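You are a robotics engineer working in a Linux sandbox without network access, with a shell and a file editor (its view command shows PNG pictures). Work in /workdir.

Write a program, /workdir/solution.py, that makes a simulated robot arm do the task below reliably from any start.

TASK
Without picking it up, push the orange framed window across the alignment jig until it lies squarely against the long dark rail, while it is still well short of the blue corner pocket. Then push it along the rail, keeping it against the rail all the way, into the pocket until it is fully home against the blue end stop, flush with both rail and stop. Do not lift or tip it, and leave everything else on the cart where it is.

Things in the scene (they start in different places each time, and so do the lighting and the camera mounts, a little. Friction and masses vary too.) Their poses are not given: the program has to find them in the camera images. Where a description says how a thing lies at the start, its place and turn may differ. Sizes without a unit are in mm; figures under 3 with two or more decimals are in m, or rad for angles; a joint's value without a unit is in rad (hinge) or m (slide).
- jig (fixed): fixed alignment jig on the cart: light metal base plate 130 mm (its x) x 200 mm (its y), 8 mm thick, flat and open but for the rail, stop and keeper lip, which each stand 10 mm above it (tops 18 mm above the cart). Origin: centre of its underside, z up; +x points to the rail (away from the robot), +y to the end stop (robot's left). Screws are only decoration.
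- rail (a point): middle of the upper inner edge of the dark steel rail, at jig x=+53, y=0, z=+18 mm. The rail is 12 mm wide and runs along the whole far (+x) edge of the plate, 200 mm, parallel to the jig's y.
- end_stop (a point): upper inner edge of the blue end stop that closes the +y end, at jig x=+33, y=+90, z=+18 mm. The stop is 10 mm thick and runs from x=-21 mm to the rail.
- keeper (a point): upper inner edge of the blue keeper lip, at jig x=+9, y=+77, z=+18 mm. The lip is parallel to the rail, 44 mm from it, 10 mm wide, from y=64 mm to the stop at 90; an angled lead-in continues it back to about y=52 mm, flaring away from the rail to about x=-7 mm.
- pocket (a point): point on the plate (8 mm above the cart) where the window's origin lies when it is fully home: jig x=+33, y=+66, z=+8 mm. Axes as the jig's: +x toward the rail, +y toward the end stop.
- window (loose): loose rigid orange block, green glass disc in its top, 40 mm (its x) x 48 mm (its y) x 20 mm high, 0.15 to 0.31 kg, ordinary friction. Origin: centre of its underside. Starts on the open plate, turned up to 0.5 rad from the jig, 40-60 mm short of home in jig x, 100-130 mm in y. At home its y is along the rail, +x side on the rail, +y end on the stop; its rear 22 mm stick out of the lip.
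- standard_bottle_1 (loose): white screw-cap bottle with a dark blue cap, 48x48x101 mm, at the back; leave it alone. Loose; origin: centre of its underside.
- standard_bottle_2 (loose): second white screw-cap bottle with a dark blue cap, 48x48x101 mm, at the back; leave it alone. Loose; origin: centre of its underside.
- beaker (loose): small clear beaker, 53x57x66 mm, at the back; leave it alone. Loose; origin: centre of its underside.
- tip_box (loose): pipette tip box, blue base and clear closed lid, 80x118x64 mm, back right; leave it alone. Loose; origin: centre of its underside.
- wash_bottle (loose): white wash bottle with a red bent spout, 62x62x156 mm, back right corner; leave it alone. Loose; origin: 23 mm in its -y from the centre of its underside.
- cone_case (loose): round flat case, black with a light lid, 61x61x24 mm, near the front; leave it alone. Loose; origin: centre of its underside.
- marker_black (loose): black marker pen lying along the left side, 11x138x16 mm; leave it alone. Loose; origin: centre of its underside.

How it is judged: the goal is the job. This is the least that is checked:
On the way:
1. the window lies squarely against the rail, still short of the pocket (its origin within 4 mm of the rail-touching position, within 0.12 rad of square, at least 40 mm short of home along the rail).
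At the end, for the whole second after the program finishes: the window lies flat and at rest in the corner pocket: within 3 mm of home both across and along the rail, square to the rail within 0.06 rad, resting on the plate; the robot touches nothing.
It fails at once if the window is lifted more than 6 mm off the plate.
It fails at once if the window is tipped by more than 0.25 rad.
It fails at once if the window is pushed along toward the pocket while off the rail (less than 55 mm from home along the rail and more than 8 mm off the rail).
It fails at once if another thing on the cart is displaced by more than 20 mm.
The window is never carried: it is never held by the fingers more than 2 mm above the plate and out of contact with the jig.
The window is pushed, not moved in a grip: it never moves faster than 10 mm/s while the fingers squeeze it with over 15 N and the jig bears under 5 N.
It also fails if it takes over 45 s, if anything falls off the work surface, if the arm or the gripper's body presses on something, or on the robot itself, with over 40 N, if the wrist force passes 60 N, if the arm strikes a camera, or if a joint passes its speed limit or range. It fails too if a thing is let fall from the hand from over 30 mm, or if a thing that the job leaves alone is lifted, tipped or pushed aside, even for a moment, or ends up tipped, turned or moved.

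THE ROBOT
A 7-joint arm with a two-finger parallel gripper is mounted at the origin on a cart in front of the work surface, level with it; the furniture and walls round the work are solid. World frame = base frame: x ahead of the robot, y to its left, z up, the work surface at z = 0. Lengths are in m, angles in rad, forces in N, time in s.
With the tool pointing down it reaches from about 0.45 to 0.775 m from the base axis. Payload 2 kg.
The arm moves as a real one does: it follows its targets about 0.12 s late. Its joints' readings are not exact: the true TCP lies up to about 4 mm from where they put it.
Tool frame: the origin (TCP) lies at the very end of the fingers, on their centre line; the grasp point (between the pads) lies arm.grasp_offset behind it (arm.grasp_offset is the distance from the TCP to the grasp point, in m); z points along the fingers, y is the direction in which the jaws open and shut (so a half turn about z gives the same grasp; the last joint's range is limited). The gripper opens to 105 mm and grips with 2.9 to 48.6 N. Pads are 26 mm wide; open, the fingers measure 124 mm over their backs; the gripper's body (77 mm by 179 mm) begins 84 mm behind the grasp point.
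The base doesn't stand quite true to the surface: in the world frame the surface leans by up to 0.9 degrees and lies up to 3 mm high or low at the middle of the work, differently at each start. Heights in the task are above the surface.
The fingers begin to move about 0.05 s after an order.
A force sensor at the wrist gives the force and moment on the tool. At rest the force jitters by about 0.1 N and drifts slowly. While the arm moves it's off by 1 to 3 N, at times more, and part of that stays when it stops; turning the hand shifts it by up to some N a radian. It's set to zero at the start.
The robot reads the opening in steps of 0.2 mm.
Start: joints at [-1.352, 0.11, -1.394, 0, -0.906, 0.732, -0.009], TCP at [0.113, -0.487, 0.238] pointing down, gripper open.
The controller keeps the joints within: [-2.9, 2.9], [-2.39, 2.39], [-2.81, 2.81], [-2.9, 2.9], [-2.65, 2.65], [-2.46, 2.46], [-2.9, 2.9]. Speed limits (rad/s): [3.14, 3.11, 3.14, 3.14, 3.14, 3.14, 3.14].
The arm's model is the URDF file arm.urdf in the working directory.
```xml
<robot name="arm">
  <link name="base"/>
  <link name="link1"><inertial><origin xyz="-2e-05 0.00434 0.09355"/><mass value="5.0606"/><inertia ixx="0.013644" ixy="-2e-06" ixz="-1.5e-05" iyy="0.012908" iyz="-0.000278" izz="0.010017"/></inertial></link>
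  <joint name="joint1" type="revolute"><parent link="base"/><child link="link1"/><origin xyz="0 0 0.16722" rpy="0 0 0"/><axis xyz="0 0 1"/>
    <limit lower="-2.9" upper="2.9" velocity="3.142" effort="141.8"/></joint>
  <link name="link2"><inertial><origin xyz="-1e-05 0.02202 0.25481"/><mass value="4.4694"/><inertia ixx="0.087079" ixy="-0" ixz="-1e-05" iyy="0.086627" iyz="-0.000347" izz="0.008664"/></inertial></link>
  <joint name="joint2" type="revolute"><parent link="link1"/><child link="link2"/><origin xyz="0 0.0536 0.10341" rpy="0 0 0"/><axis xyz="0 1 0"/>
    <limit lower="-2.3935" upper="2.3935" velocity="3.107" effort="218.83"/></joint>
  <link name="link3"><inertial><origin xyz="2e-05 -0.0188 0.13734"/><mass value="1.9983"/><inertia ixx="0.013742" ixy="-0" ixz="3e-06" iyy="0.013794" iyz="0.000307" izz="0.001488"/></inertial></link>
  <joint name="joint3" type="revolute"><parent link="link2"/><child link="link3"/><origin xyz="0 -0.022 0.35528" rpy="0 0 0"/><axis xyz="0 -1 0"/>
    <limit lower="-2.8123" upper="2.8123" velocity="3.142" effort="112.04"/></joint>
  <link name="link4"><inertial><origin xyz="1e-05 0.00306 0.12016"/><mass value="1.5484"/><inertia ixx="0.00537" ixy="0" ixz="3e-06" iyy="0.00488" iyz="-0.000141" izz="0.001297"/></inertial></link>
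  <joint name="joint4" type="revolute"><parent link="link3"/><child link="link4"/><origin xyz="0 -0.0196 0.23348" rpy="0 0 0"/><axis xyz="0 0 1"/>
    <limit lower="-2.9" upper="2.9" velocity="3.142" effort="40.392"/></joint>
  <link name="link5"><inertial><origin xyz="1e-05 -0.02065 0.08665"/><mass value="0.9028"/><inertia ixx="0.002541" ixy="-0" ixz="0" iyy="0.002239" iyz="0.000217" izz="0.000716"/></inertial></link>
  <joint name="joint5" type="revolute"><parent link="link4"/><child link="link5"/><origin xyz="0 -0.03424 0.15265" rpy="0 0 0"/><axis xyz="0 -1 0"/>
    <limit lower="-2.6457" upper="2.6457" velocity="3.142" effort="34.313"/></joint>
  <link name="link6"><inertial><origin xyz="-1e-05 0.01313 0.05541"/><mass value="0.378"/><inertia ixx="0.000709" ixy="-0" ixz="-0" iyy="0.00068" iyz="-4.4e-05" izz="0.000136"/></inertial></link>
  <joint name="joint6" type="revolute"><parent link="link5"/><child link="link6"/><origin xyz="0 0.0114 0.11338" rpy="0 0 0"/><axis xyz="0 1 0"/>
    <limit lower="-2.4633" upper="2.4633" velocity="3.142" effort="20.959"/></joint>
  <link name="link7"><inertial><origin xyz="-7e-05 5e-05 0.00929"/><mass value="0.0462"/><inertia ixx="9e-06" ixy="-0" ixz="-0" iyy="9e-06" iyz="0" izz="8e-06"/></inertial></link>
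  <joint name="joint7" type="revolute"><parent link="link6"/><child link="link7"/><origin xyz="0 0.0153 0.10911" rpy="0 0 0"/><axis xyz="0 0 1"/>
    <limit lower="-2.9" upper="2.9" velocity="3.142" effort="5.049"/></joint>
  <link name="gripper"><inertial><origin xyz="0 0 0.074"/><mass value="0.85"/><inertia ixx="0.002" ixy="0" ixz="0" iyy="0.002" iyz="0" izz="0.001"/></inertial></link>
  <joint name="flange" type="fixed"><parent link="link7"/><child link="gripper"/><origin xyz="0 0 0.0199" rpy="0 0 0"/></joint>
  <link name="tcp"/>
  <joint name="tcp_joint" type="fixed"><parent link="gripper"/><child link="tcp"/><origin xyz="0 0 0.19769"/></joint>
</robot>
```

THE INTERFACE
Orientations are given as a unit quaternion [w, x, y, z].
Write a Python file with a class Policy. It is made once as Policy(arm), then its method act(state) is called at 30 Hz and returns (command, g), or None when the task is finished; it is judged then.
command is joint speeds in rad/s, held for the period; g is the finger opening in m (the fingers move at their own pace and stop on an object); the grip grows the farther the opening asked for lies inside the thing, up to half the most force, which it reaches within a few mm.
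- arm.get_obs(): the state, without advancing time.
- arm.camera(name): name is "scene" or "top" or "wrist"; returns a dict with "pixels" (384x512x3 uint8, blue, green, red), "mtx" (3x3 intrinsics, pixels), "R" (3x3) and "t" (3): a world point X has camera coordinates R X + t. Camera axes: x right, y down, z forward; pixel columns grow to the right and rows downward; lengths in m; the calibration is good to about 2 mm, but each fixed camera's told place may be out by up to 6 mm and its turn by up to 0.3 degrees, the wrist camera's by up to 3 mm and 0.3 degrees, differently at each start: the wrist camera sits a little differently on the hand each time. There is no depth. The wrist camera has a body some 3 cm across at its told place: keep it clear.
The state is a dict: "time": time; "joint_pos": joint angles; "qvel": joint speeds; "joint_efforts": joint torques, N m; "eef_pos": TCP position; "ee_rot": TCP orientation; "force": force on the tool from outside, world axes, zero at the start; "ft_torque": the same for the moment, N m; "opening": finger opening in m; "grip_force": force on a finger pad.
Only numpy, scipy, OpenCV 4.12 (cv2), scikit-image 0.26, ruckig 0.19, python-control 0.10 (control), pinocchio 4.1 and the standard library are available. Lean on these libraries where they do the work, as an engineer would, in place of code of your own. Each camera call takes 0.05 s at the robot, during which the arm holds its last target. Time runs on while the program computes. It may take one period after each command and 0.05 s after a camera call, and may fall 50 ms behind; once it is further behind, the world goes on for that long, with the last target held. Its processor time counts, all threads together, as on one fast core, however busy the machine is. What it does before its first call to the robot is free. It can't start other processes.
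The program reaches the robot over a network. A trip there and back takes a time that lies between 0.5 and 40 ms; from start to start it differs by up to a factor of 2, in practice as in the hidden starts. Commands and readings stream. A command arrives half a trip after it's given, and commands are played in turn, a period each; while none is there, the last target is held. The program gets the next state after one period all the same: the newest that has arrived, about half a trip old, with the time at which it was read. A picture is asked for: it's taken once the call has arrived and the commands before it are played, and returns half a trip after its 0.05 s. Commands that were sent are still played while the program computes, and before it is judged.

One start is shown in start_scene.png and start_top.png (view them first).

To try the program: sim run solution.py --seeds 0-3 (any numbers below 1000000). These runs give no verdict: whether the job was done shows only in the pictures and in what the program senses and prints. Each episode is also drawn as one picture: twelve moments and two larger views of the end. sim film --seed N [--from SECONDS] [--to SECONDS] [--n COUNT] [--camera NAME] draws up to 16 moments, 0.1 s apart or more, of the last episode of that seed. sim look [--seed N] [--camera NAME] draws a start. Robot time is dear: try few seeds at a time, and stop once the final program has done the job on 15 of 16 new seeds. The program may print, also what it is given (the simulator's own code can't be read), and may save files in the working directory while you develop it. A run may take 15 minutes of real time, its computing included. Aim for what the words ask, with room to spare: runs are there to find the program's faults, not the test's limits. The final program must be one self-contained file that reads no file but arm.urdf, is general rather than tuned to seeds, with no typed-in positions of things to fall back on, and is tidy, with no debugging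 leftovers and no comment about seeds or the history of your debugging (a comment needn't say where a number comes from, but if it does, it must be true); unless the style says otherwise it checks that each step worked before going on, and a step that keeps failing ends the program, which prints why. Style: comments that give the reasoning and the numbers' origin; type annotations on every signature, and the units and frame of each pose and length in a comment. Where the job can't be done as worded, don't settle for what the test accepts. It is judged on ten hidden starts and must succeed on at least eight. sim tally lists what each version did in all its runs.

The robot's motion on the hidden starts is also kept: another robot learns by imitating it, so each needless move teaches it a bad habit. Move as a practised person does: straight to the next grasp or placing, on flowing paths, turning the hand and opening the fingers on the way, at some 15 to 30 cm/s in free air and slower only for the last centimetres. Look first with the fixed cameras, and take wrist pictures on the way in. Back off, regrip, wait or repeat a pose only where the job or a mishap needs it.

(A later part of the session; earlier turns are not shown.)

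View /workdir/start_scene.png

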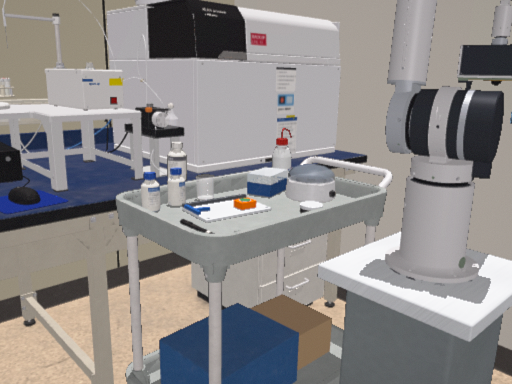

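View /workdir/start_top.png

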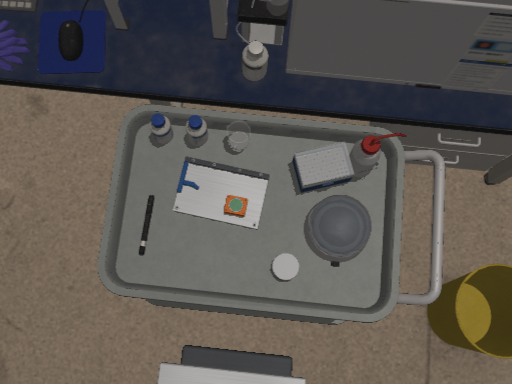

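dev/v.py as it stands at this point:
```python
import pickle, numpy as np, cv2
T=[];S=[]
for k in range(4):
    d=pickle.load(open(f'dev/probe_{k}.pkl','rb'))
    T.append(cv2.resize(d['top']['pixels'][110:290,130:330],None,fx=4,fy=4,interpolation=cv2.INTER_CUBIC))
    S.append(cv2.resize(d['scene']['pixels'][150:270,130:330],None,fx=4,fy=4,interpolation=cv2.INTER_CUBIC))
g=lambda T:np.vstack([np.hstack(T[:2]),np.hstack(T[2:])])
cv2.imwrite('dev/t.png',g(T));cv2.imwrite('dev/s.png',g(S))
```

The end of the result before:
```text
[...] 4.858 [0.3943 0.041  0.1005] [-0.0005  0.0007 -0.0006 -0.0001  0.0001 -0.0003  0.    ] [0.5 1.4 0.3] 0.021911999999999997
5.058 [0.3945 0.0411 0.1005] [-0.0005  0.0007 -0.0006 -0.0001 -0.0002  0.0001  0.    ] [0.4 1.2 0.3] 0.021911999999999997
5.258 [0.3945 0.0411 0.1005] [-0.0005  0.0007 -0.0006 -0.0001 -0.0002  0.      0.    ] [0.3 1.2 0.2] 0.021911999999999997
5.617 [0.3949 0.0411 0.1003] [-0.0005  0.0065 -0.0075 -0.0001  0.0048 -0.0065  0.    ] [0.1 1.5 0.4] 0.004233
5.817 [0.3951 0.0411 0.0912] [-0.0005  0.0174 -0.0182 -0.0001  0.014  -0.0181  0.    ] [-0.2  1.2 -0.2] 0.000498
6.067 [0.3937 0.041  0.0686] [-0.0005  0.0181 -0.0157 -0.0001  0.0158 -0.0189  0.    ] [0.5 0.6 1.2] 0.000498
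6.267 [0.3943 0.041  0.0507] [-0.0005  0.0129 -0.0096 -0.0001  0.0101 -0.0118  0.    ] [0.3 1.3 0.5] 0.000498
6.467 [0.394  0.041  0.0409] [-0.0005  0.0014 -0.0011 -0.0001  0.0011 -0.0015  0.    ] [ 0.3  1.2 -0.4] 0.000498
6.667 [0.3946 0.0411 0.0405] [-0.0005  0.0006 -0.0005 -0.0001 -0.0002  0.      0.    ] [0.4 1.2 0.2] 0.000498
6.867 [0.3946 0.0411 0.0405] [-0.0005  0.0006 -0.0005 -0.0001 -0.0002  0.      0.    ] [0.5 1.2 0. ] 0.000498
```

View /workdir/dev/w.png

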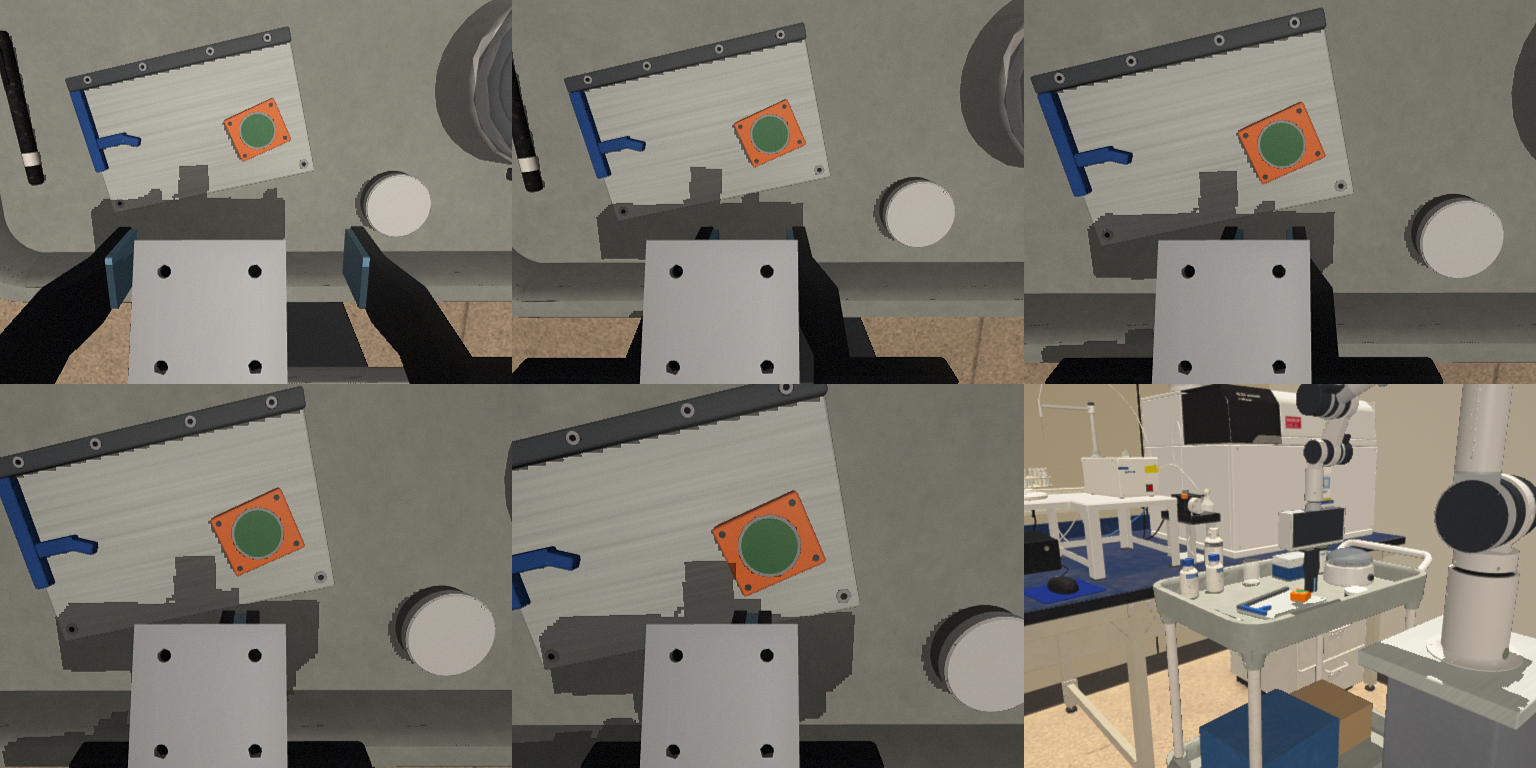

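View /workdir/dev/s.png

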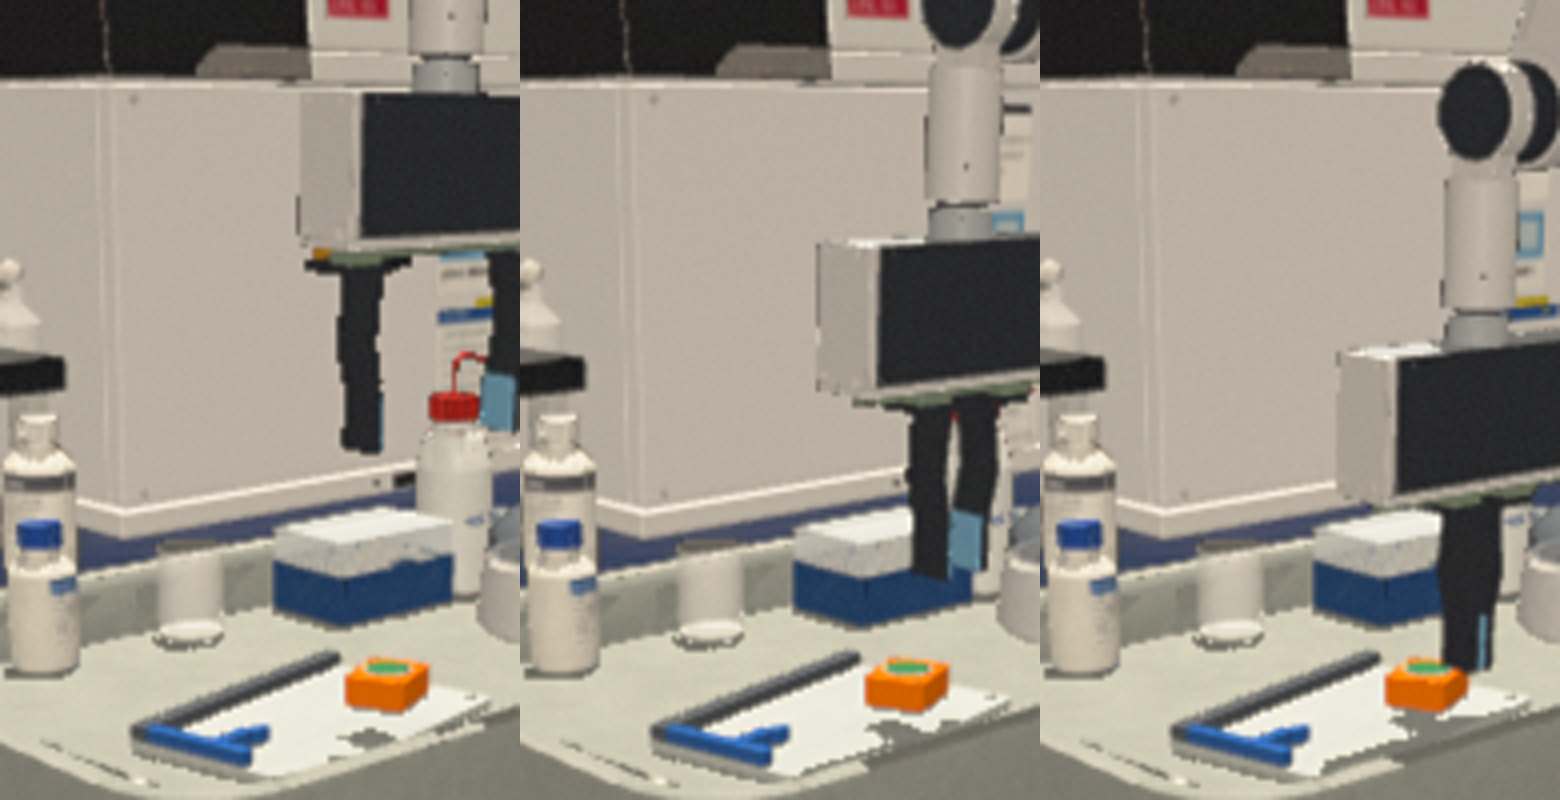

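```bash
cd /workdir; cat > dev/v3.py <<'E'
import pickle, numpy as np, cv2, pinocchio as pin
log,pics=pickle.load(open('dev/p2.pkl','rb'))
W=[(c,s) for n,c,s in pics if n=='wrist']
a=cv2.resize(W[1][0]['pixels'][10:230,40:330],None,fx=5,fy=5,interpolation=cv2.INTER_NEAREST)
b=cv2.resize(np.clip(W[0][0]['pixels'][215:384,:][:,np.r_[20:165,325:470]]*2.,0,255).astype('u1'),None,fx=5,fy=5,interpolation=cv2.INTER_NEAREST)
cv2.imwrite('dev/w.png',np.vstack([a,b]))
for c,s in W:
    q=s['ee_rot'];Rt=pin.Quaternion(*q).matrix(); o=-c['R'].T@c['t']
    print(s['time'],(Rt.T@(o-s['eef_pos'])).round(4), [k for k in c], s['joint_pos'].round(2))
print(W[1][0]['pixels'][30:65,180].mean(1).round())
print(W[1][0]['pixels'][30:65,190].mean(1).round())
E
python dev/v3.py
```

View /workdir/dev/w.png

```text
3.55 [-0.0816 -0.0064 -0.1778] ['pixels', 'mtx', 'R', 't'] [ 0.09 -0.14 -1.76  0.   -0.95  0.56  0.09]
4.2083 [-0.0816 -0.0064 -0.1778] ['pixels', 'mtx', 'R', 't'] [ 0.09 -0.13 -1.81  0.   -0.93  0.53  0.09]
5.2583 [-0.0816 -0.0064 -0.1778] ['pixels', 'mtx', 'R', 't'] [ 0.09 -0.08 -1.9   0.   -0.88  0.44  0.09]
5.9167 [-0.0816 -0.0064 -0.1778] ['pixels', 'mtx', 'R', 't'] [ 0.09 -0.05 -1.92  0.   -0.85  0.42  0.09]
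6.9667 [-0.0816 -0.0064 -0.1778] ['pixels', 'mtx', 'R', 't'] [ 0.09  0.   -1.97  0.   -0.81  0.36  0.09]
[123. 119. 126. 121. 115. 122. 125. 119. 120. 121. 119. 121. 123. 121.
 117. 118. 122. 119.  74.  67.  71.  68.  70.  68.  70.  70.  71.  72.
  68.  72.  72.  73.  66.  52.  40.]
[121. 118. 118. 117. 122. 118. 122. 119. 118. 116. 118. 121. 120. 120.
 127. 114.  62.  73.  68.  71.  73.  66.  71.  72.  74.  73.  75.  72.
  71.  68.  69.  56.  41.  94. 167.]
```

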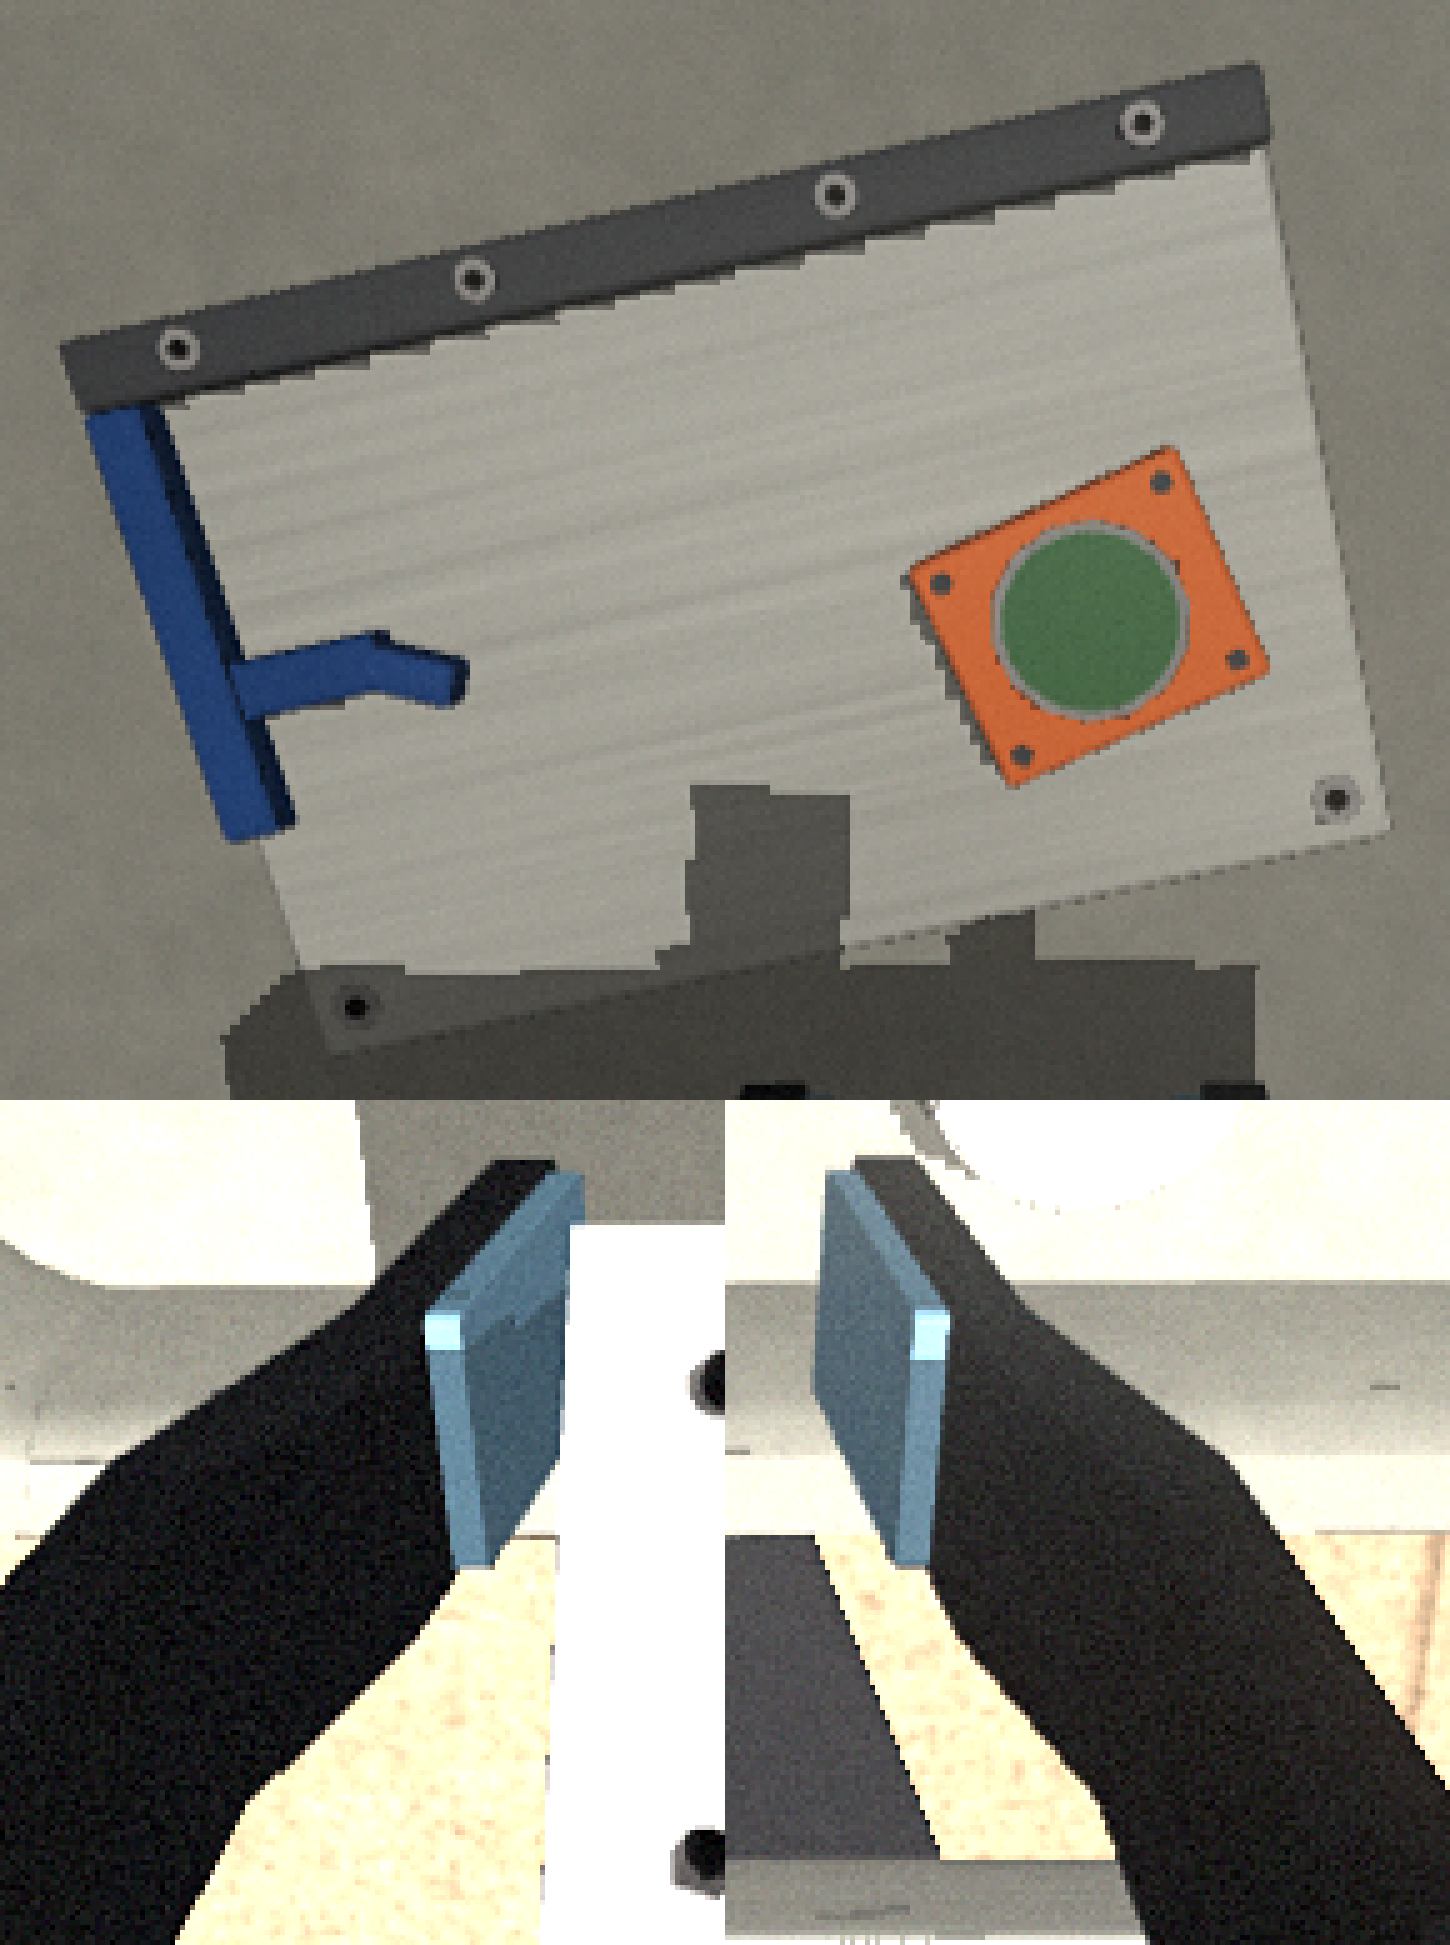

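```bash
cd /workdir; cat > solution.py <<'E'
"""Push the orange window across the jig onto the rail, then along the rail into the pocket.

The top camera finds the jig and the window; one wrist picture on the way down refines both
relative to the hand. The hand then keeps its jaws parallel to the rail: the edges of the two
parted fingers push the window across, and the back of the shut fingers pushes it along. Both
are wide contacts, so the window cannot swing away. Each push ends by feel, and is then checked
in a wrist picture.

Units are m, rad, N and s unless a name or comment says mm or px. A pose is [x, y, z, yaw], in
the world frame unless stated. A hand pose is the TCP's, with the fingers pointing down, the jaws
along its y and the wrist camera on its +x side.
"""
from __future__ import annotations

from dataclasses import dataclass
from typing import Any, Generator, Sequence

import cv2
import numpy as np
import pinocchio as pin
from scipy.interpolate import BSpline
from scipy.ndimage import map_coordinates
from scipy.optimize import least_squares

Array = np.ndarray
Command = tuple[Array, float]  # joint speeds (rad/s), finger opening (m)

PERIOD = 1 / 30  # s

# Sizes from the task description (m).
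PLATE_TOP = 0.008  # above the cart
RAIL_TOP = 0.018  # above the cart; the blue parts are as high
WINDOW_HALF_X, WINDOW_HALF_Y, WINDOW_HEIGHT = 0.020, 0.024, 0.020
HOME_X, HOME_Y = 0.033, 0.066  # the window's origin when home, jig frame
FINGER_HALF_WIDTH = 0.013  # along the hand's x
FINGER_THICKNESS = 0.0095  # along the hand's y: (124 - 105) / 2 mm

# Hand positions (m); heights are the fingertips' above the plate.
LOOK_HEIGHT = 0.125  # from here the wrist camera takes in the whole jig
SWING_HEIGHT = 0.19  # above the tallest thing on the cart, the 156 mm wash bottle
HOVER_HEIGHT = 0.06  # well above the window, which is then in full view
PUSH_HEIGHT = 0.007  # below the rail's top, so the window is not levered over the rail
STANDOFF = 0.012  # gap kept to the window before a push: thrice the wrist camera's error
SPREAD = 0.020  # opening for the push across: the fingers span 39 of the side's 48 mm
CREEP_ZONE = 0.006  # the slow approach starts this far before the expected contact...
OVERTRAVEL = 0.008  # ...and gives up this far beyond it
RAIL_DRIFT = 0.002  # the push along edges railwards by this, so friction holds the window on

# Speeds (m/s) and acceleration (m/s^2) of the TCP.
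SWING_SPEED, NEAR_SPEED, PUSH_SPEED, CREEP_SPEED = 0.30, 0.16, 0.08, 0.012
ACCELERATION = 0.6
MAX_JOINT_SPEED = 2.0  # rad/s, about two thirds of the limits

# Changes of the wrist force (N). Sliding 0.31 kg takes at most about 3 N, and the sensor is off
# by up to 3 N in motion.
SEATED_FORCE = 6.0
BUMP_FORCE = 15.0

# What counts as done (m, rad); tighter than the job's 3 mm and 0.06 rad.
MAX_GAP, MAX_SKEW = 0.002, 0.04
ATTEMPTS = 3


class Failure(Exception):
    """The job cannot go on; the message says why."""


def compose(frame: Array, local: Sequence[float]) -> Array:
    """The pose `local`, given in `frame`, in the frame that `frame` itself is given in."""
    c, s = np.cos(frame[3]), np.sin(frame[3])
    x, y, z, yaw = local
    return frame + np.array([c * x - s * y, s * x + c * y, z, yaw])


def relative(frame: Array, pose: Array) -> Array:
    """`pose` as seen from `frame`: the inverse of compose."""
    return compose(np.array([0, 0, 0, -frame[3]]), pose - frame) + [0, 0, 0, frame[3]]


def place(frame: Array, points: Array) -> Array:
    """World positions of `points` (n x 3, m, given in `frame`)."""
    return points @ pin.rpy.rpyToMatrix(0, 0, frame[3]).T + frame[:3]


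# ------------------------------------------------------------------------------------ vision

ORANGE, BLUE, DARK, LIGHT = range(4)  # what the inner side of an edge looks like
MIN_CONTRAST = np.array([0.10, 0.08, 0.15, 0.08])  # least step across such an edge, over 2 px
HAND_ROW = 232  # px; the gripper hides the middle of a wrist picture from about this row down


class Picture:
    """A camera picture with its geometry, and how strongly each pixel has each look."""

    def __init__(self, shot: dict[str, Array], last_row: int | None = None) -> None:
        self.mtx, self.rot, self.shift = shot["mtx"], shot["R"], shot["t"]
        self.eye = -self.rot.T @ self.shift  # world, m
        blue, green, red = cv2.split(shot["pixels"].astype(np.float32))
        total = blue + green + red + 30  # the constant calms the noise of dark pixels
        # Colour is taken relative to brightness, so that lighting and shadows drop out.
        warmth, brightness = (red - blue) / total, np.log(total)
        self.looks = np.stack([warmth, -warmth, -brightness, brightness])
        self.redness, self.greenness = (red - green) / total, (green - blue) / total
        self.last_row = last_row or total.shape[0] - 1

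    def project(self, points: Array) -> Array:
        """Pixels (column, row) of world points (..., 3)."""
        rays = (points @ self.rot.T + self.shift) @ self.mtx.T
        return rays[..., :2] / rays[..., 2:]

    def on_plane(self, pixels: Array, z: float) -> Array:
        """World points (n x 3) seen at `pixels` (n x 2) on the level plane at height z."""
        rays = np.c_[pixels, np.ones(len(pixels))] @ np.linalg.inv(self.mtx).T @ self.rot
        return self.eye + rays * (z - self.eye[2]) / rays[:, 2:]

    def sample(self, look: Array | int, pixels: Array) -> Array:
        """Strength of `look` at `pixels` (..., 2), interpolated."""
        where = [np.broadcast_to(look, pixels.shape[:-1]), pixels[..., 1], pixels[..., 0]]
        return map_coordinates(self.looks, where, order=1, mode="nearest")

    def blobs(self, mask: Array, z: float) -> list[Array]:
        """Outlines of the patches of `mask`, as world points on the plane at height z."""
        contours, _ = cv2.findContours(mask.astype(np.uint8), cv2.RETR_EXTERNAL,
                                       cv2.CHAIN_APPROX_NONE)
        return [self.on_plane(c[:, 0], z) for c in contours if len(c) >= 20]


@dataclass
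class Outline:
    """Points along the upright faces of a thing, in its own frame (m)."""

    top: Array  # n x 3, on the faces' upper edges
    foot: Array  # n x 3, below those
    normal: Array  # n x 3, outwards
    look: Array  # n
    face: Array  # n, index of the face

    @staticmethod
    def of(faces: list[tuple[int, int, int, int, int, int, int]]) -> Outline:
        """Faces are (look, x0, y0, x1, y1, foot z, top z) in mm, with the thing on their left."""
        rows = []
        for face, (look, x0, y0, x1, y1, foot, top) in enumerate(faces):
            length = np.hypot(x1 - x0, y1 - y0)
            for x, y in np.linspace((x0, y0), (x1, y1), int(2 * np.sqrt(length)) + 4):
                rows.append([x, y, top, x, y, foot, (y1 - y0) / length, (x0 - x1) / length, 0,
                             look, face])
        table = np.array(rows)
        return Outline(table[:, :3] / 1000, table[:, 3:6] / 1000, table[:, 6:9],
                       table[:, 9].astype(int), table[:, 10].astype(int))


# The task's dimensions, stopping short of the corners.
WINDOW = Outline.of([
    (ORANGE, 20, -21, 20, 21, 0, 20), (ORANGE, 17, 24, -17, 24, 0, 20),
    (ORANGE, -20, 21, -20, -21, 0, 20), (ORANGE, -17, -24, 17, -24, 0, 20)])
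JIG = Outline.of([
    (DARK, 53, 85, 53, -95, 8, 18), (DARK, 65, -95, 65, 95, 8, 18),  # rail
    (BLUE, 50, 100, -18, 100, 8, 18), (BLUE, 14, 90, 49, 90, 8, 18),  # stop, sides
    (BLUE, -21, 98, -21, 92, 8, 18), (BLUE, 53, 92, 53, 98, 18, 18),  # stop, ends
    (BLUE, 9, 67, 9, 84, 8, 18), (BLUE, -1, 84, -1, 68, 8, 18),  # keeper
    (LIGHT, -62, -100, 48, -100, 8, 8), (LIGHT, -65, 95, -65, -95, 8, 8)])  # plate


def find_edges(picture: Picture, pixels: Array, across: Array, look: Array,
               reach: float) -> tuple[Array, Array]:
    """Where `look` falls most steeply within `reach` px of `pixels`, along the unit vectors
    `across`; and which of those edges are clear and in view."""
    steps = np.arange(-reach - 1, reach + 1.25, 0.5)
    lines = pixels[:, None] + steps[:, None] * across[:, None]
    profile = picture.sample(look[:, None], lines)
    drop = profile[:, :-4] - profile[:, 4:]
    peak = drop.max(axis=1, keepdims=True)
    near_peak = np.abs(np.arange(drop.shape[1]) - drop.argmax(axis=1)[:, None]) <= 3
    weight = np.maximum(drop - 0.4 * peak, 0) * near_peak + 1e-9
    offset = weight @ steps[2:-2] / weight.sum(axis=1)
    in_view = ((lines >= 0) & (lines <= [picture.looks.shape[2] - 1, picture.last_row]))
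    clear = in_view.all(axis=(1, 2)) & (peak[:, 0] > MIN_CONTRAST[look])
    return pixels + offset[:, None] * across, clear


def fit(picture: Picture, outline: Outline, guess: Array, z_spread: float) -> tuple[Array, Array]:
    """Refine the pose `guess` until the outline lies on the picture's edges.

    z_spread (m) says how far the guessed height may be out. Returns the pose and, for each point
    of the outline, whether an edge was found on it.
    """
    # Seen from outside a face shows down to its foot; seen from behind, only its upper edge.
    eye = relative(guess, np.r_[picture.eye, 0])[:3]
    facing = np.sum((eye - outline.top) * outline.normal, axis=1) > 0
    points = np.where(facing[:, None], outline.foot, outline.top)
    # A shadow beside the rail can be as dark as the rail, but runs parallel to it. So each dark
    # edge gets a free offset (px), and tells direction rather than place.
    dark = outline.face[:, None] == np.unique(outline.face[outline.look == DARK])
    start = np.r_[guess, np.zeros(dark.shape[1])]
    spread = np.r_[0.01, 0.01, z_spread, 0.1, np.full(dark.shape[1], 3.0)]

    def misfit(change: Array, edges: Array, across: Array) -> Array:
        """Distances (px) from the outline to `edges`, for a change in units of `spread`."""
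        values = start + change * spread
        pixels = picture.project(place(values[:4], points))
        return np.sum((pixels - edges) * across, axis=1) + dark @ values[4:]

    change, pose = np.zeros(len(start)), guess
    for reach in (5, 3):
        pixels = picture.project(place(pose, points))
        across = picture.project(place(pose, points + 0.001 * outline.normal)) - pixels
        across /= np.linalg.norm(across, axis=1, keepdims=True)
        edges, clear = find_edges(picture, pixels, across, outline.look, reach)
        change = least_squares(lambda c: np.r_[misfit(c, edges, across)[clear], c], change,
                               loss="cauchy", f_scale=reach / 5, ftol=1e-3, max_nfev=15).x
        pose = (start + change * spread)[:4]
    return pose, clear & (np.abs(misfit(change, edges, across)) < 1.5)


def spot_window(picture: Picture, plate_z: float) -> Array:
    """Rough pose of the orange patch of the window's size; its yaw is good modulo 90 degrees."""
    orange = (picture.looks[ORANGE] > 0.22) & (picture.redness > 0.12) & (picture.greenness > 0.04)
    candidates = []
    for blob in picture.blobs(orange, plate_z + WINDOW_HEIGHT):
        centre, size, angle = cv2.minAreaRect((1000 * blob[:, :2]).astype(np.float32))
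        error = np.abs(np.sort(size) / 2000 - [WINDOW_HALF_X, WINDOW_HALF_Y]).max()
        if error < 0.006:
            candidates.append((error, [*np.divide(centre, 1000), plate_z, np.radians(angle)]))
    if not candidates:
        raise Failure("no orange window in the picture")
    return np.array(min(candidates)[1])


def spot_jig(picture: Picture, window: Array) -> Array:
    """Rough pose of the jig: the blue patch near the window, turned so that the blue parts and
    the dark rail lie where they should."""
    # Centre lines (jig frame) of the stop, the keeper and the rail.
    blue = np.r_[np.linspace((-0.017, 0.095, RAIL_TOP), (0.049, 0.095, RAIL_TOP), 14),
                 np.linspace((0.004, 0.064, RAIL_TOP), (0.004, 0.088, RAIL_TOP), 6)]
    rail = np.linspace((0.059, -0.095, RAIL_TOP), (0.059, 0.095, RAIL_TOP), 30)
    best_score, best = -np.inf, None
    for blob in picture.blobs(picture.looks[BLUE] > 0.13, RAIL_TOP):
        centre = blob.mean(axis=0)
        # The window starts 0.12 to 0.16 m from the middle of the blue parts, which span 0.08 m.
        if np.linalg.norm(centre[:2] - window[:2]) > 0.2 or np.ptp(blob, axis=0).max() > 0.1:
            continue
        bearing = np.arctan2(*(centre - window[:3])[1::-1]) - np.pi / 2
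        for yaw in bearing + np.arange(-0.2, 0.6, 0.01):
            pose = compose(np.r_[centre, yaw], np.r_[-blue.mean(axis=0), 0])
            score = (4 * picture.sample(BLUE, picture.project(place(pose, blue))).mean()
                     + picture.sample(DARK, picture.project(place(pose, rail))).mean())
            if score > best_score:
                best_score, best = score, pose
    if best is None:
        raise Failure("no blue pocket near the window")
    return best


def locate_window(picture: Picture, jig: Array) -> Array:
    """Pose of the window on the plate of `jig`; it is turned less than 45 degrees from it."""
    guess = spot_window(picture, jig[2] + PLATE_TOP)
    guess[3] = jig[3] + (guess[3] - jig[3] + np.pi / 4) % (np.pi / 2) - np.pi / 4
    pose, found = fit(picture, WINDOW, guess, z_spread=1e-5)
    if found.mean() < 0.4:
        raise Failure("the window's outline does not fit the picture")
    return pose


def locate_jig(picture: Picture, guess: Array, z_spread: float) -> Array:
    """Pose of the jig, from a `guess` that is within a few pixels."""
    pose, found = fit(picture, JIG, guess, z_spread)
    if found[JIG.look == BLUE].mean() < 0.3 or found[JIG.look == DARK].mean() < 0.15:
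        raise Failure("the jig's outline does not fit the picture")
    return pose


# ------------------------------------------------------------------------------------ motion

def plan(via: Sequence[tuple[Array, float]], start_speed: float = 0.0, end_speed: float = 0.0,
         creep: float = 0.0) -> Array:
    """Hand poses, one a period, along a flowing path from the first to the last of `via`.

    `via` holds (pose, speed limit in m/s). The path is their quadratic B-spline: it rounds each
    corner between the middles of its two legs. The last `creep` metres go at CREEP_SPEED.
    """
    control = np.array([np.r_[pose, speed] for pose, speed in via])
    knots = np.r_[0, 0, np.linspace(0, 1, len(control) - 1), 1, 1]
    curve = BSpline(knots, control, 2)(np.linspace(0, 1, 40 * len(control)))
    poses, speed = curve[:, :4], curve[:, 4]
    chords = np.diff(poses, axis=0) * [1, 1, 1, 0.03]  # a turn counts as an arc of 30 mm radius
    lengths = np.linalg.norm(chords, axis=1) + 1e-9
    along = np.r_[0, np.cumsum(lengths)]
    curvature = np.linalg.norm(np.diff(chords / lengths[:, None], axis=0), axis=1) / lengths[1:]
    speed[1:-1] = np.minimum(speed[1:-1], np.sqrt(ACCELERATION / (curvature + 1e-9)))
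    speed[along > along[-1] - creep] = CREEP_SPEED
    speed[0], speed[-1] = start_speed, end_speed
    # No point may be passed faster than the acceleration allows from, or to, any other.
    gain = 2 * ACCELERATION * along
    speed = np.sqrt(np.minimum(np.minimum.accumulate(speed**2 - gain) + gain,
                               np.minimum.accumulate((speed**2 + gain)[::-1])[::-1] - gain).clip(0))
    times = np.r_[0, np.cumsum(2 * lengths / (speed[:-1] + speed[1:]))]
    count = int(np.ceil(times[-1] / PERIOD))
    ticks = np.linspace(0, times[-1], count + 1)[1:]
    return np.column_stack([np.interp(ticks, times, column) for column in poses.T])


class Kinematics:
    """Keeps the joint targets that the controller integrates, and steers them to hand poses."""

    TOOL_DOWN = np.diag([-1.0, 1.0, -1.0])  # the tool's axes in the world at a hand yaw of 0

    def __init__(self) -> None:
        self.model = pin.buildModelFromUrdf("arm.urdf")
        self.data = self.model.createData()
        self.tcp = self.model.getFrameId("tcp")

    def hand_pose(self, joints: Array) -> Array:
        """The hand's pose at `joints`."""
        pin.framesForwardKinematics(self.model, self.data, joints)
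        tool = self.data.oMf[self.tcp]
        return np.r_[tool.translation, np.arctan2(-tool.rotation[1, 0], -tool.rotation[0, 0])]

    def solve(self, joints: Array, pose: Array) -> Array:
        """The joint angles nearest to `joints` that put the hand at the nearby `pose`."""
        rotation = pin.rpy.rpyToMatrix(0, 0, pose[3]) @ self.TOOL_DOWN
        for _ in range(2):
            jacobian = pin.computeFrameJacobian(self.model, self.data, joints, self.tcp,
                                                pin.LOCAL_WORLD_ALIGNED)
            tool = self.data.oMf[self.tcp]
            error = np.r_[pose[:3] - tool.translation, pin.log3(rotation @ tool.rotation.T)]
            joints = joints + np.linalg.pinv(jacobian) @ error
        return np.clip(joints, self.model.lowerPositionLimit, self.model.upperPositionLimit)


# --------------------------------------------------------------------------------------- job

class Policy:
    """Runs the job as a generator that yields one command a period."""

    def __init__(self, arm: Any) -> None:
        cv2.setNumThreads(1)
        self.arm = arm
        self.kinematics = Kinematics()
        self.job = self.run()
        self.state: dict[str, Any] = {}
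        self.joints = np.zeros(7)  # joint targets
        self.target = np.zeros(4)  # hand pose at those targets
        self.speed = 0.0  # m/s, of the target at the end of the last path
        self.opening = SPREAD
        self.jig = np.zeros(4)  # latest estimates of the poses
        self.window = np.zeros(4)

    def act(self, state: dict[str, Any]) -> Command | None:
        """The next command, or None once the job is done or given up."""
        self.state = state
        try:
            return next(self.job, None)
        except Failure as failure:
            print(f"Stopped: {failure}")
            return None

    def run(self) -> Generator[Command, None, None]:
        """The whole job. A push that fails its check is tried again from a fresh look."""
        self.joints = self.state["joint_pos"].copy()
        self.target = self.kinematics.hand_pose(self.joints)
        self.survey()
        yield from self.swing_in()
        self.look_at_both(z_spread=0.004)  # the surface's height and the TCP's are this unsure

        for _ in range(ATTEMPTS):
            seated = yield from self.push_across()
            self.window = locate_window(self.wrist_picture(), self.jig)
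            if self.check("on the rail", seated, home=False):
                break
            yield from self.withdraw(np.array([-1.0, 0.0]))
            self.window = locate_window(self.wrist_picture(), self.jig)
        else:
            raise Failure("the window does not come to lie against the rail")

        # The fingers are on the window and the window is on the rail, so the hand's own x tells
        # where the window's centre line runs, free of the camera's error.
        track_x = relative(self.jig, self.hand())[0] + FINGER_HALF_WIDTH + WINDOW_HALF_X
        track = compose(self.jig, [track_x, 0, PLATE_TOP + PUSH_HEIGHT, 0])
        for attempt in range(ATTEMPTS):
            seated = yield from self.push_along(track, from_above=attempt > 0)
            yield from self.withdraw(np.array([0.0, -1.0]))
            self.look_at_both(z_spread=1e-5)
            if self.check("home", seated, home=True):
                return
            if HOME_X - relative(self.jig, self.window)[0] > 2 * MAX_GAP:
                raise Failure("the window has left the rail, and must not be pushed on from there")
        raise Failure("the window does not go fully home")

    # Sensing

    def hand(self) -> Array:
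        """The hand's measured pose."""
        return self.kinematics.hand_pose(self.state["joint_pos"])

    def wrist_picture(self) -> Picture:
        """A new picture from the wrist camera."""
        return Picture(self.arm.camera("wrist"), HAND_ROW)

    def survey(self) -> None:
        """Find the jig and the window with the top camera, to about a centimetre."""
        picture = Picture(self.arm.camera("top"))
        guess = spot_jig(picture, spot_window(picture, PLATE_TOP))
        self.jig = locate_jig(picture, guess, z_spread=1e-5)
        self.window = locate_window(picture, self.jig)

    def look_at_both(self, z_spread: float) -> None:
        """Locate the jig and the window in one wrist picture."""
        picture = self.wrist_picture()
        if self.speed > 0:
            # The cameras disagree by more than the edge search reaches, but the window has not
            # moved since the survey, so its apparent shift is the jig's too.
            self.jig[:2] += (locate_window(picture, self.jig) - self.window)[:2]
        self.jig = locate_jig(picture, self.jig, z_spread)
        self.window = locate_window(picture, self.jig)

    def check(self, goal: str, seated: bool, home: bool) -> bool:
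        """Whether a push ended against something firm, with the window seen where it belongs."""
        x, y, _, skew = relative(self.jig, self.window)
        done = (seated and abs(HOME_X - x) < MAX_GAP and abs(skew) < MAX_SKEW
                and (not home or abs(HOME_Y - y) < MAX_GAP))
        print(f"Window {'is' if done else 'is NOT'} {goal}: {1000 * (HOME_X - x):.1f} mm from the "
              f"rail, {1000 * (HOME_Y - y):.1f} mm from the stop, skew {skew:.3f} rad, "
              f"contact {'felt' if seated else 'not felt'}")
        return done

    # Moving

    def step_to(self, pose: Array) -> Command:
        """The command that takes the hand's target to the nearby `pose` in one period."""
        speeds = (self.kinematics.solve(self.joints, pose) - self.joints) / PERIOD
        speeds /= max(1.0, np.abs(speeds).max() / MAX_JOINT_SPEED)
        self.joints = self.joints + speeds * PERIOD
        self.target = pose
        return speeds, self.opening

    def follow(self, path: Array, push: Array | None = None) -> Generator[Command, None, bool]:
        """Follow `path` until it ends or the hand meets something.

        Returns whether that was a firm stop against the unit direction `push` (world).
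        """
        forces = []
        for pose in path:
            forces.append(self.state["force"])
            # The sensor's offset wanders slowly, while a firm contact builds up within a few
            # periods: so compare with the median of the last second.
            change = forces[-1] - np.median(forces[-30:], axis=0)
            seated = push is not None and -change @ push > SEATED_FORCE
            if seated or np.linalg.norm(change) > BUMP_FORCE:
                # The target runs ahead of the arm; take that lead back so as not to press on.
                yield self.step_to(self.hand())
                return bool(seated)
            yield self.step_to(pose)
        return False

    def behind_window(self, gap: float, height: float) -> Array:
        """Hand pose square to the window's near side, `gap` from it, `height` above the plate."""
        return compose(self.window, [-WINDOW_HALF_X - FINGER_HALF_WIDTH - gap, 0, height, 0])

    def jig_direction(self, x: float, y: float) -> Array:
        """World direction of the jig frame's (x, y, 0)."""
        return place(self.jig, np.array([x, y, 0.0])) - self.jig[:3]

    def swing_in(self) -> Generator[Command, None, None]:
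        """Swing round the base and start down behind the window, without coming to a stop."""
        end = self.behind_window(STANDOFF, LOOK_HEIGHT)
        end[3] = (self.jig[3] + self.window[3]) / 2  # turned further, the view loses the pocket
        first, last = (np.array([np.hypot(p[0], p[1]), np.arctan2(p[1], p[0]), z, p[3]])
                       for p, z in ((self.target, self.target[2]), (end, SWING_HEIGHT)))
        via = [(np.array([radius * np.cos(angle), radius * np.sin(angle), z, yaw]), SWING_SPEED)
               for radius, angle, z, yaw in np.linspace(first, last, 5)]
        self.speed = NEAR_SPEED
        yield from self.follow(plan([*via, (end, NEAR_SPEED)], end_speed=self.speed))
        if np.linalg.norm(self.target - end) > 1e-6:
            raise Failure("the hand bumped into something on its way in")

    def push_across(self) -> Generator[Command, None, bool]:
        """Come down behind the window and push it onto the rail, steering it square on the way.

        Returns whether the rail was felt.
        """
        height = self.target[2] - self.window[2]
        via = [(self.target, NEAR_SPEED),
               (self.target - [0, 0, 0.2 * height, 0], NEAR_SPEED),
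               (self.behind_window(STANDOFF, 2 * WINDOW_HEIGHT), NEAR_SPEED),
               (self.behind_window(STANDOFF, PUSH_HEIGHT), PUSH_SPEED)]
        # The window (jig frame) is square after 80 % of the way. Heading at half its skew keeps
        # the push well inside the fingers' friction cone, with little drift along the rail.
        x, y, z, skew = relative(self.jig, self.window)
        way = max(HOME_X - x, 0.001)
        stations = [(x + share * way, y + 0.25 * skew * way * share * (2 - share / 0.8),
                     z, skew * (1 - share / 0.8)) for share in (0.0, 0.4, 0.8)]
        stations += [(HOME_X + beyond, stations[-1][1], z, 0) for beyond in (0, OVERTRAVEL)]
        grip = [-WINDOW_HALF_X - FINGER_HALF_WIDTH, 0, PUSH_HEIGHT, 0]
        via += [(compose(compose(self.jig, station), grip), PUSH_SPEED) for station in stations]
        path = plan(via, start_speed=self.speed, creep=CREEP_ZONE + OVERTRAVEL)
        self.speed = 0.0
        return (yield from self.follow(path, self.jig_direction(1, 0)))

    def push_along(self, track: Array, from_above: bool) -> Generator[Command, None, bool]:
        """Get behind the window's rear end and push it home; returns whether the stop was felt.

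        `track` is the frame, turned as the jig and at pushing height, whose y axis the window's
        centre follows when on the rail. The points below are (x, y, z) in it.
        """
        reach = WINDOW_HALF_Y + FINGER_THICKNESS
        touch, home = relative(track, self.window)[1] - reach, HOME_Y - reach
        behind = touch - STANDOFF
        if from_above:
            points = [(-RAIL_DRIFT, behind, 2 * WINDOW_HEIGHT, NEAR_SPEED)]
        else:  # back off the near side and round the corner, the fingers shutting on the way
            x, y, _, _ = relative(track, self.target)
            points = [(x - 0.008, y - 0.004, 0, NEAR_SPEED), (x - 0.008, behind, 0, NEAR_SPEED),
                      (x + 0.012, behind, 0, NEAR_SPEED)]
        points += [(-RAIL_DRIFT, behind, 0, PUSH_SPEED), (-RAIL_DRIFT, touch - 0.002, 0, PUSH_SPEED),
                   (0, max(home - CREEP_ZONE, touch), 0, PUSH_SPEED),
                   (0, home + OVERTRAVEL, 0, PUSH_SPEED)]
        via = [(self.target, NEAR_SPEED)]
        via += [(compose(track, [x, y, z, 0]), speed) for x, y, z, speed in points]
        path = plan(via, creep=CREEP_ZONE + OVERTRAVEL)
        # The fingers must be off the window before they shut, or they would drag it.
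        yield from self.follow(path[:6])
        self.opening = 0.0
        return (yield from self.follow(path[6:], self.jig_direction(0, 1)))

    def withdraw(self, away: Array) -> Generator[Command, None, None]:
        """Back off along `away` (unit, jig frame) before rising, so as not to drag the window up,
        and end on the robot's side of the window, where the gripper does not hide it."""
        clear = self.target + np.r_[0.008 * self.jig_direction(*away), 0]
        end = clear + np.r_[self.jig_direction(-0.02, 0), 0]
        end[2] = self.jig[2] + PLATE_TOP + HOVER_HEIGHT
        via = [self.target, clear, clear + [0, 0, WINDOW_HEIGHT, 0], end]
        for pose in plan([(pose, NEAR_SPEED) for pose in via]):
            yield self.step_to(pose)
E
cat > dev/off.py <<'E'
import sys,pickle,time,numpy as np,cv2
sys.path.insert(0,'.')
from solution import *
np.set_printoptions(precision=4,suppress=True,linewidth=150)
def draw(shot,items,s=3):
    p=Picture(shot); im=cv2.resize(shot['pixels'],None,fx=s,fy=s,interpolation=cv2.INTER_CUBIC)
    for o,pose in items:
        for u,v in p.project(place(pose,o.top)): cv2.circle(im,(int((u+.5)*s),int((v+.5)*s)),1,(0,255,255),-1)
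    return im
if __name__=='__main__':
  for k in range(4):
    d=pickle.load(open(f'dev/probe_{k}.pkl','rb')); t=time.time()
    p=Picture(d['top']); g=spot_jig(p,spot_window(p,.008)); j=locate_jig(p,g,1e-5); w=locate_window(p,j)
    print(g,j,relative(j,w),fit(p,JIG,j,1e-5)[1].mean(),time.time()-t)
    if k==1: J,W=j,w
  log,pics=pickle.load(open('dev/p2.pkl','rb'))
  for n,c,s in pics:
    if n!='wrist':continue
    t=time.time();p=Picture(c,HAND_ROW); j=J.copy(); j[:2]+=(locate_window(p,j)-W)[:2]
    j,f=fit(p,JIG,j,.004); w=locate_window(p,j); print(j,w,relative(j,w),[round(f[JIG.face==i].mean(),1).item() for i in range(10)],time.time()-t)
E
python dev/off.py
```

```text
[0.5102 0.0779 0.     0.0167] [ 0.5147  0.0815 -0.      0.0506] [-0.0248 -0.0523  0.008  -0.1389] 1.0 0.05615115165710449
[0.434  0.0941 0.     0.1759] [ 0.4382  0.098  -0.      0.2132] [-0.0148 -0.0557  0.008   0.2127] 1.0 0.04493880271911621
[ 0.5162  0.1019  0.     -0.3182] [ 0.5205  0.1033 -0.     -0.2948] [-0.0098 -0.0401  0.008   0.4327] 1.0 0.04279065132141113
[0.449  0.0895 0.     0.0345] [ 0.4532  0.0928 -0.      0.0662] [-0.01   -0.0506  0.008   0.035 ] 1.0 0.04494905471801758
[ 0.438   0.0923 -0.0032  0.2174] [0.4359 0.0342 0.0048 0.4246] [-0.0146 -0.0562  0.008   0.2072] [1.0, 1.0, 1.0, 1.0, 1.0, 1.0, 1.0, 1.0, 1.0, 1.0] 0.029112815856933594
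[ 0.4381  0.0922 -0.0029  0.2171] [0.4361 0.0343 0.0051 0.4263] [-0.0145 -0.0561  0.008   0.2092] [1.0, 1.0, 1.0, 1.0, 1.0, 1.0, 1.0, 1.0, 1.0, 0.9] 0.024058818817138672
[ 0.4383  0.0924 -0.0027  0.2168] [0.4363 0.0344 0.0053 0.4257] [-0.0145 -0.0562  0.008   0.2088] [1.0, 1.0, 1.0, 0.5, 1.0, 1.0, 1.0, 1.0, 1.0, 0.6] 0.0249330997467041
[ 0.4384  0.0926 -0.0018  0.2176] [0.4364 0.0345 0.0062 0.4251] [-0.0145 -0.0563  0.008   0.2076] [1.0, 0.9, 0.6, 1.0, 1.0, 0.2, 1.0, 1.0, 1.0, 0.4] 0.02650594711303711
[ 0.4385  0.0926 -0.0019  0.218 ] [0.4366 0.0346 0.0061 0.4252] [-0.0144 -0.0562  0.008   0.2072] [0.9, 0.6, 0.0, 0.0, 0.6, 0.0, 1.0, 1.0, 1.0, 0.1] 0.02615976333618164
```

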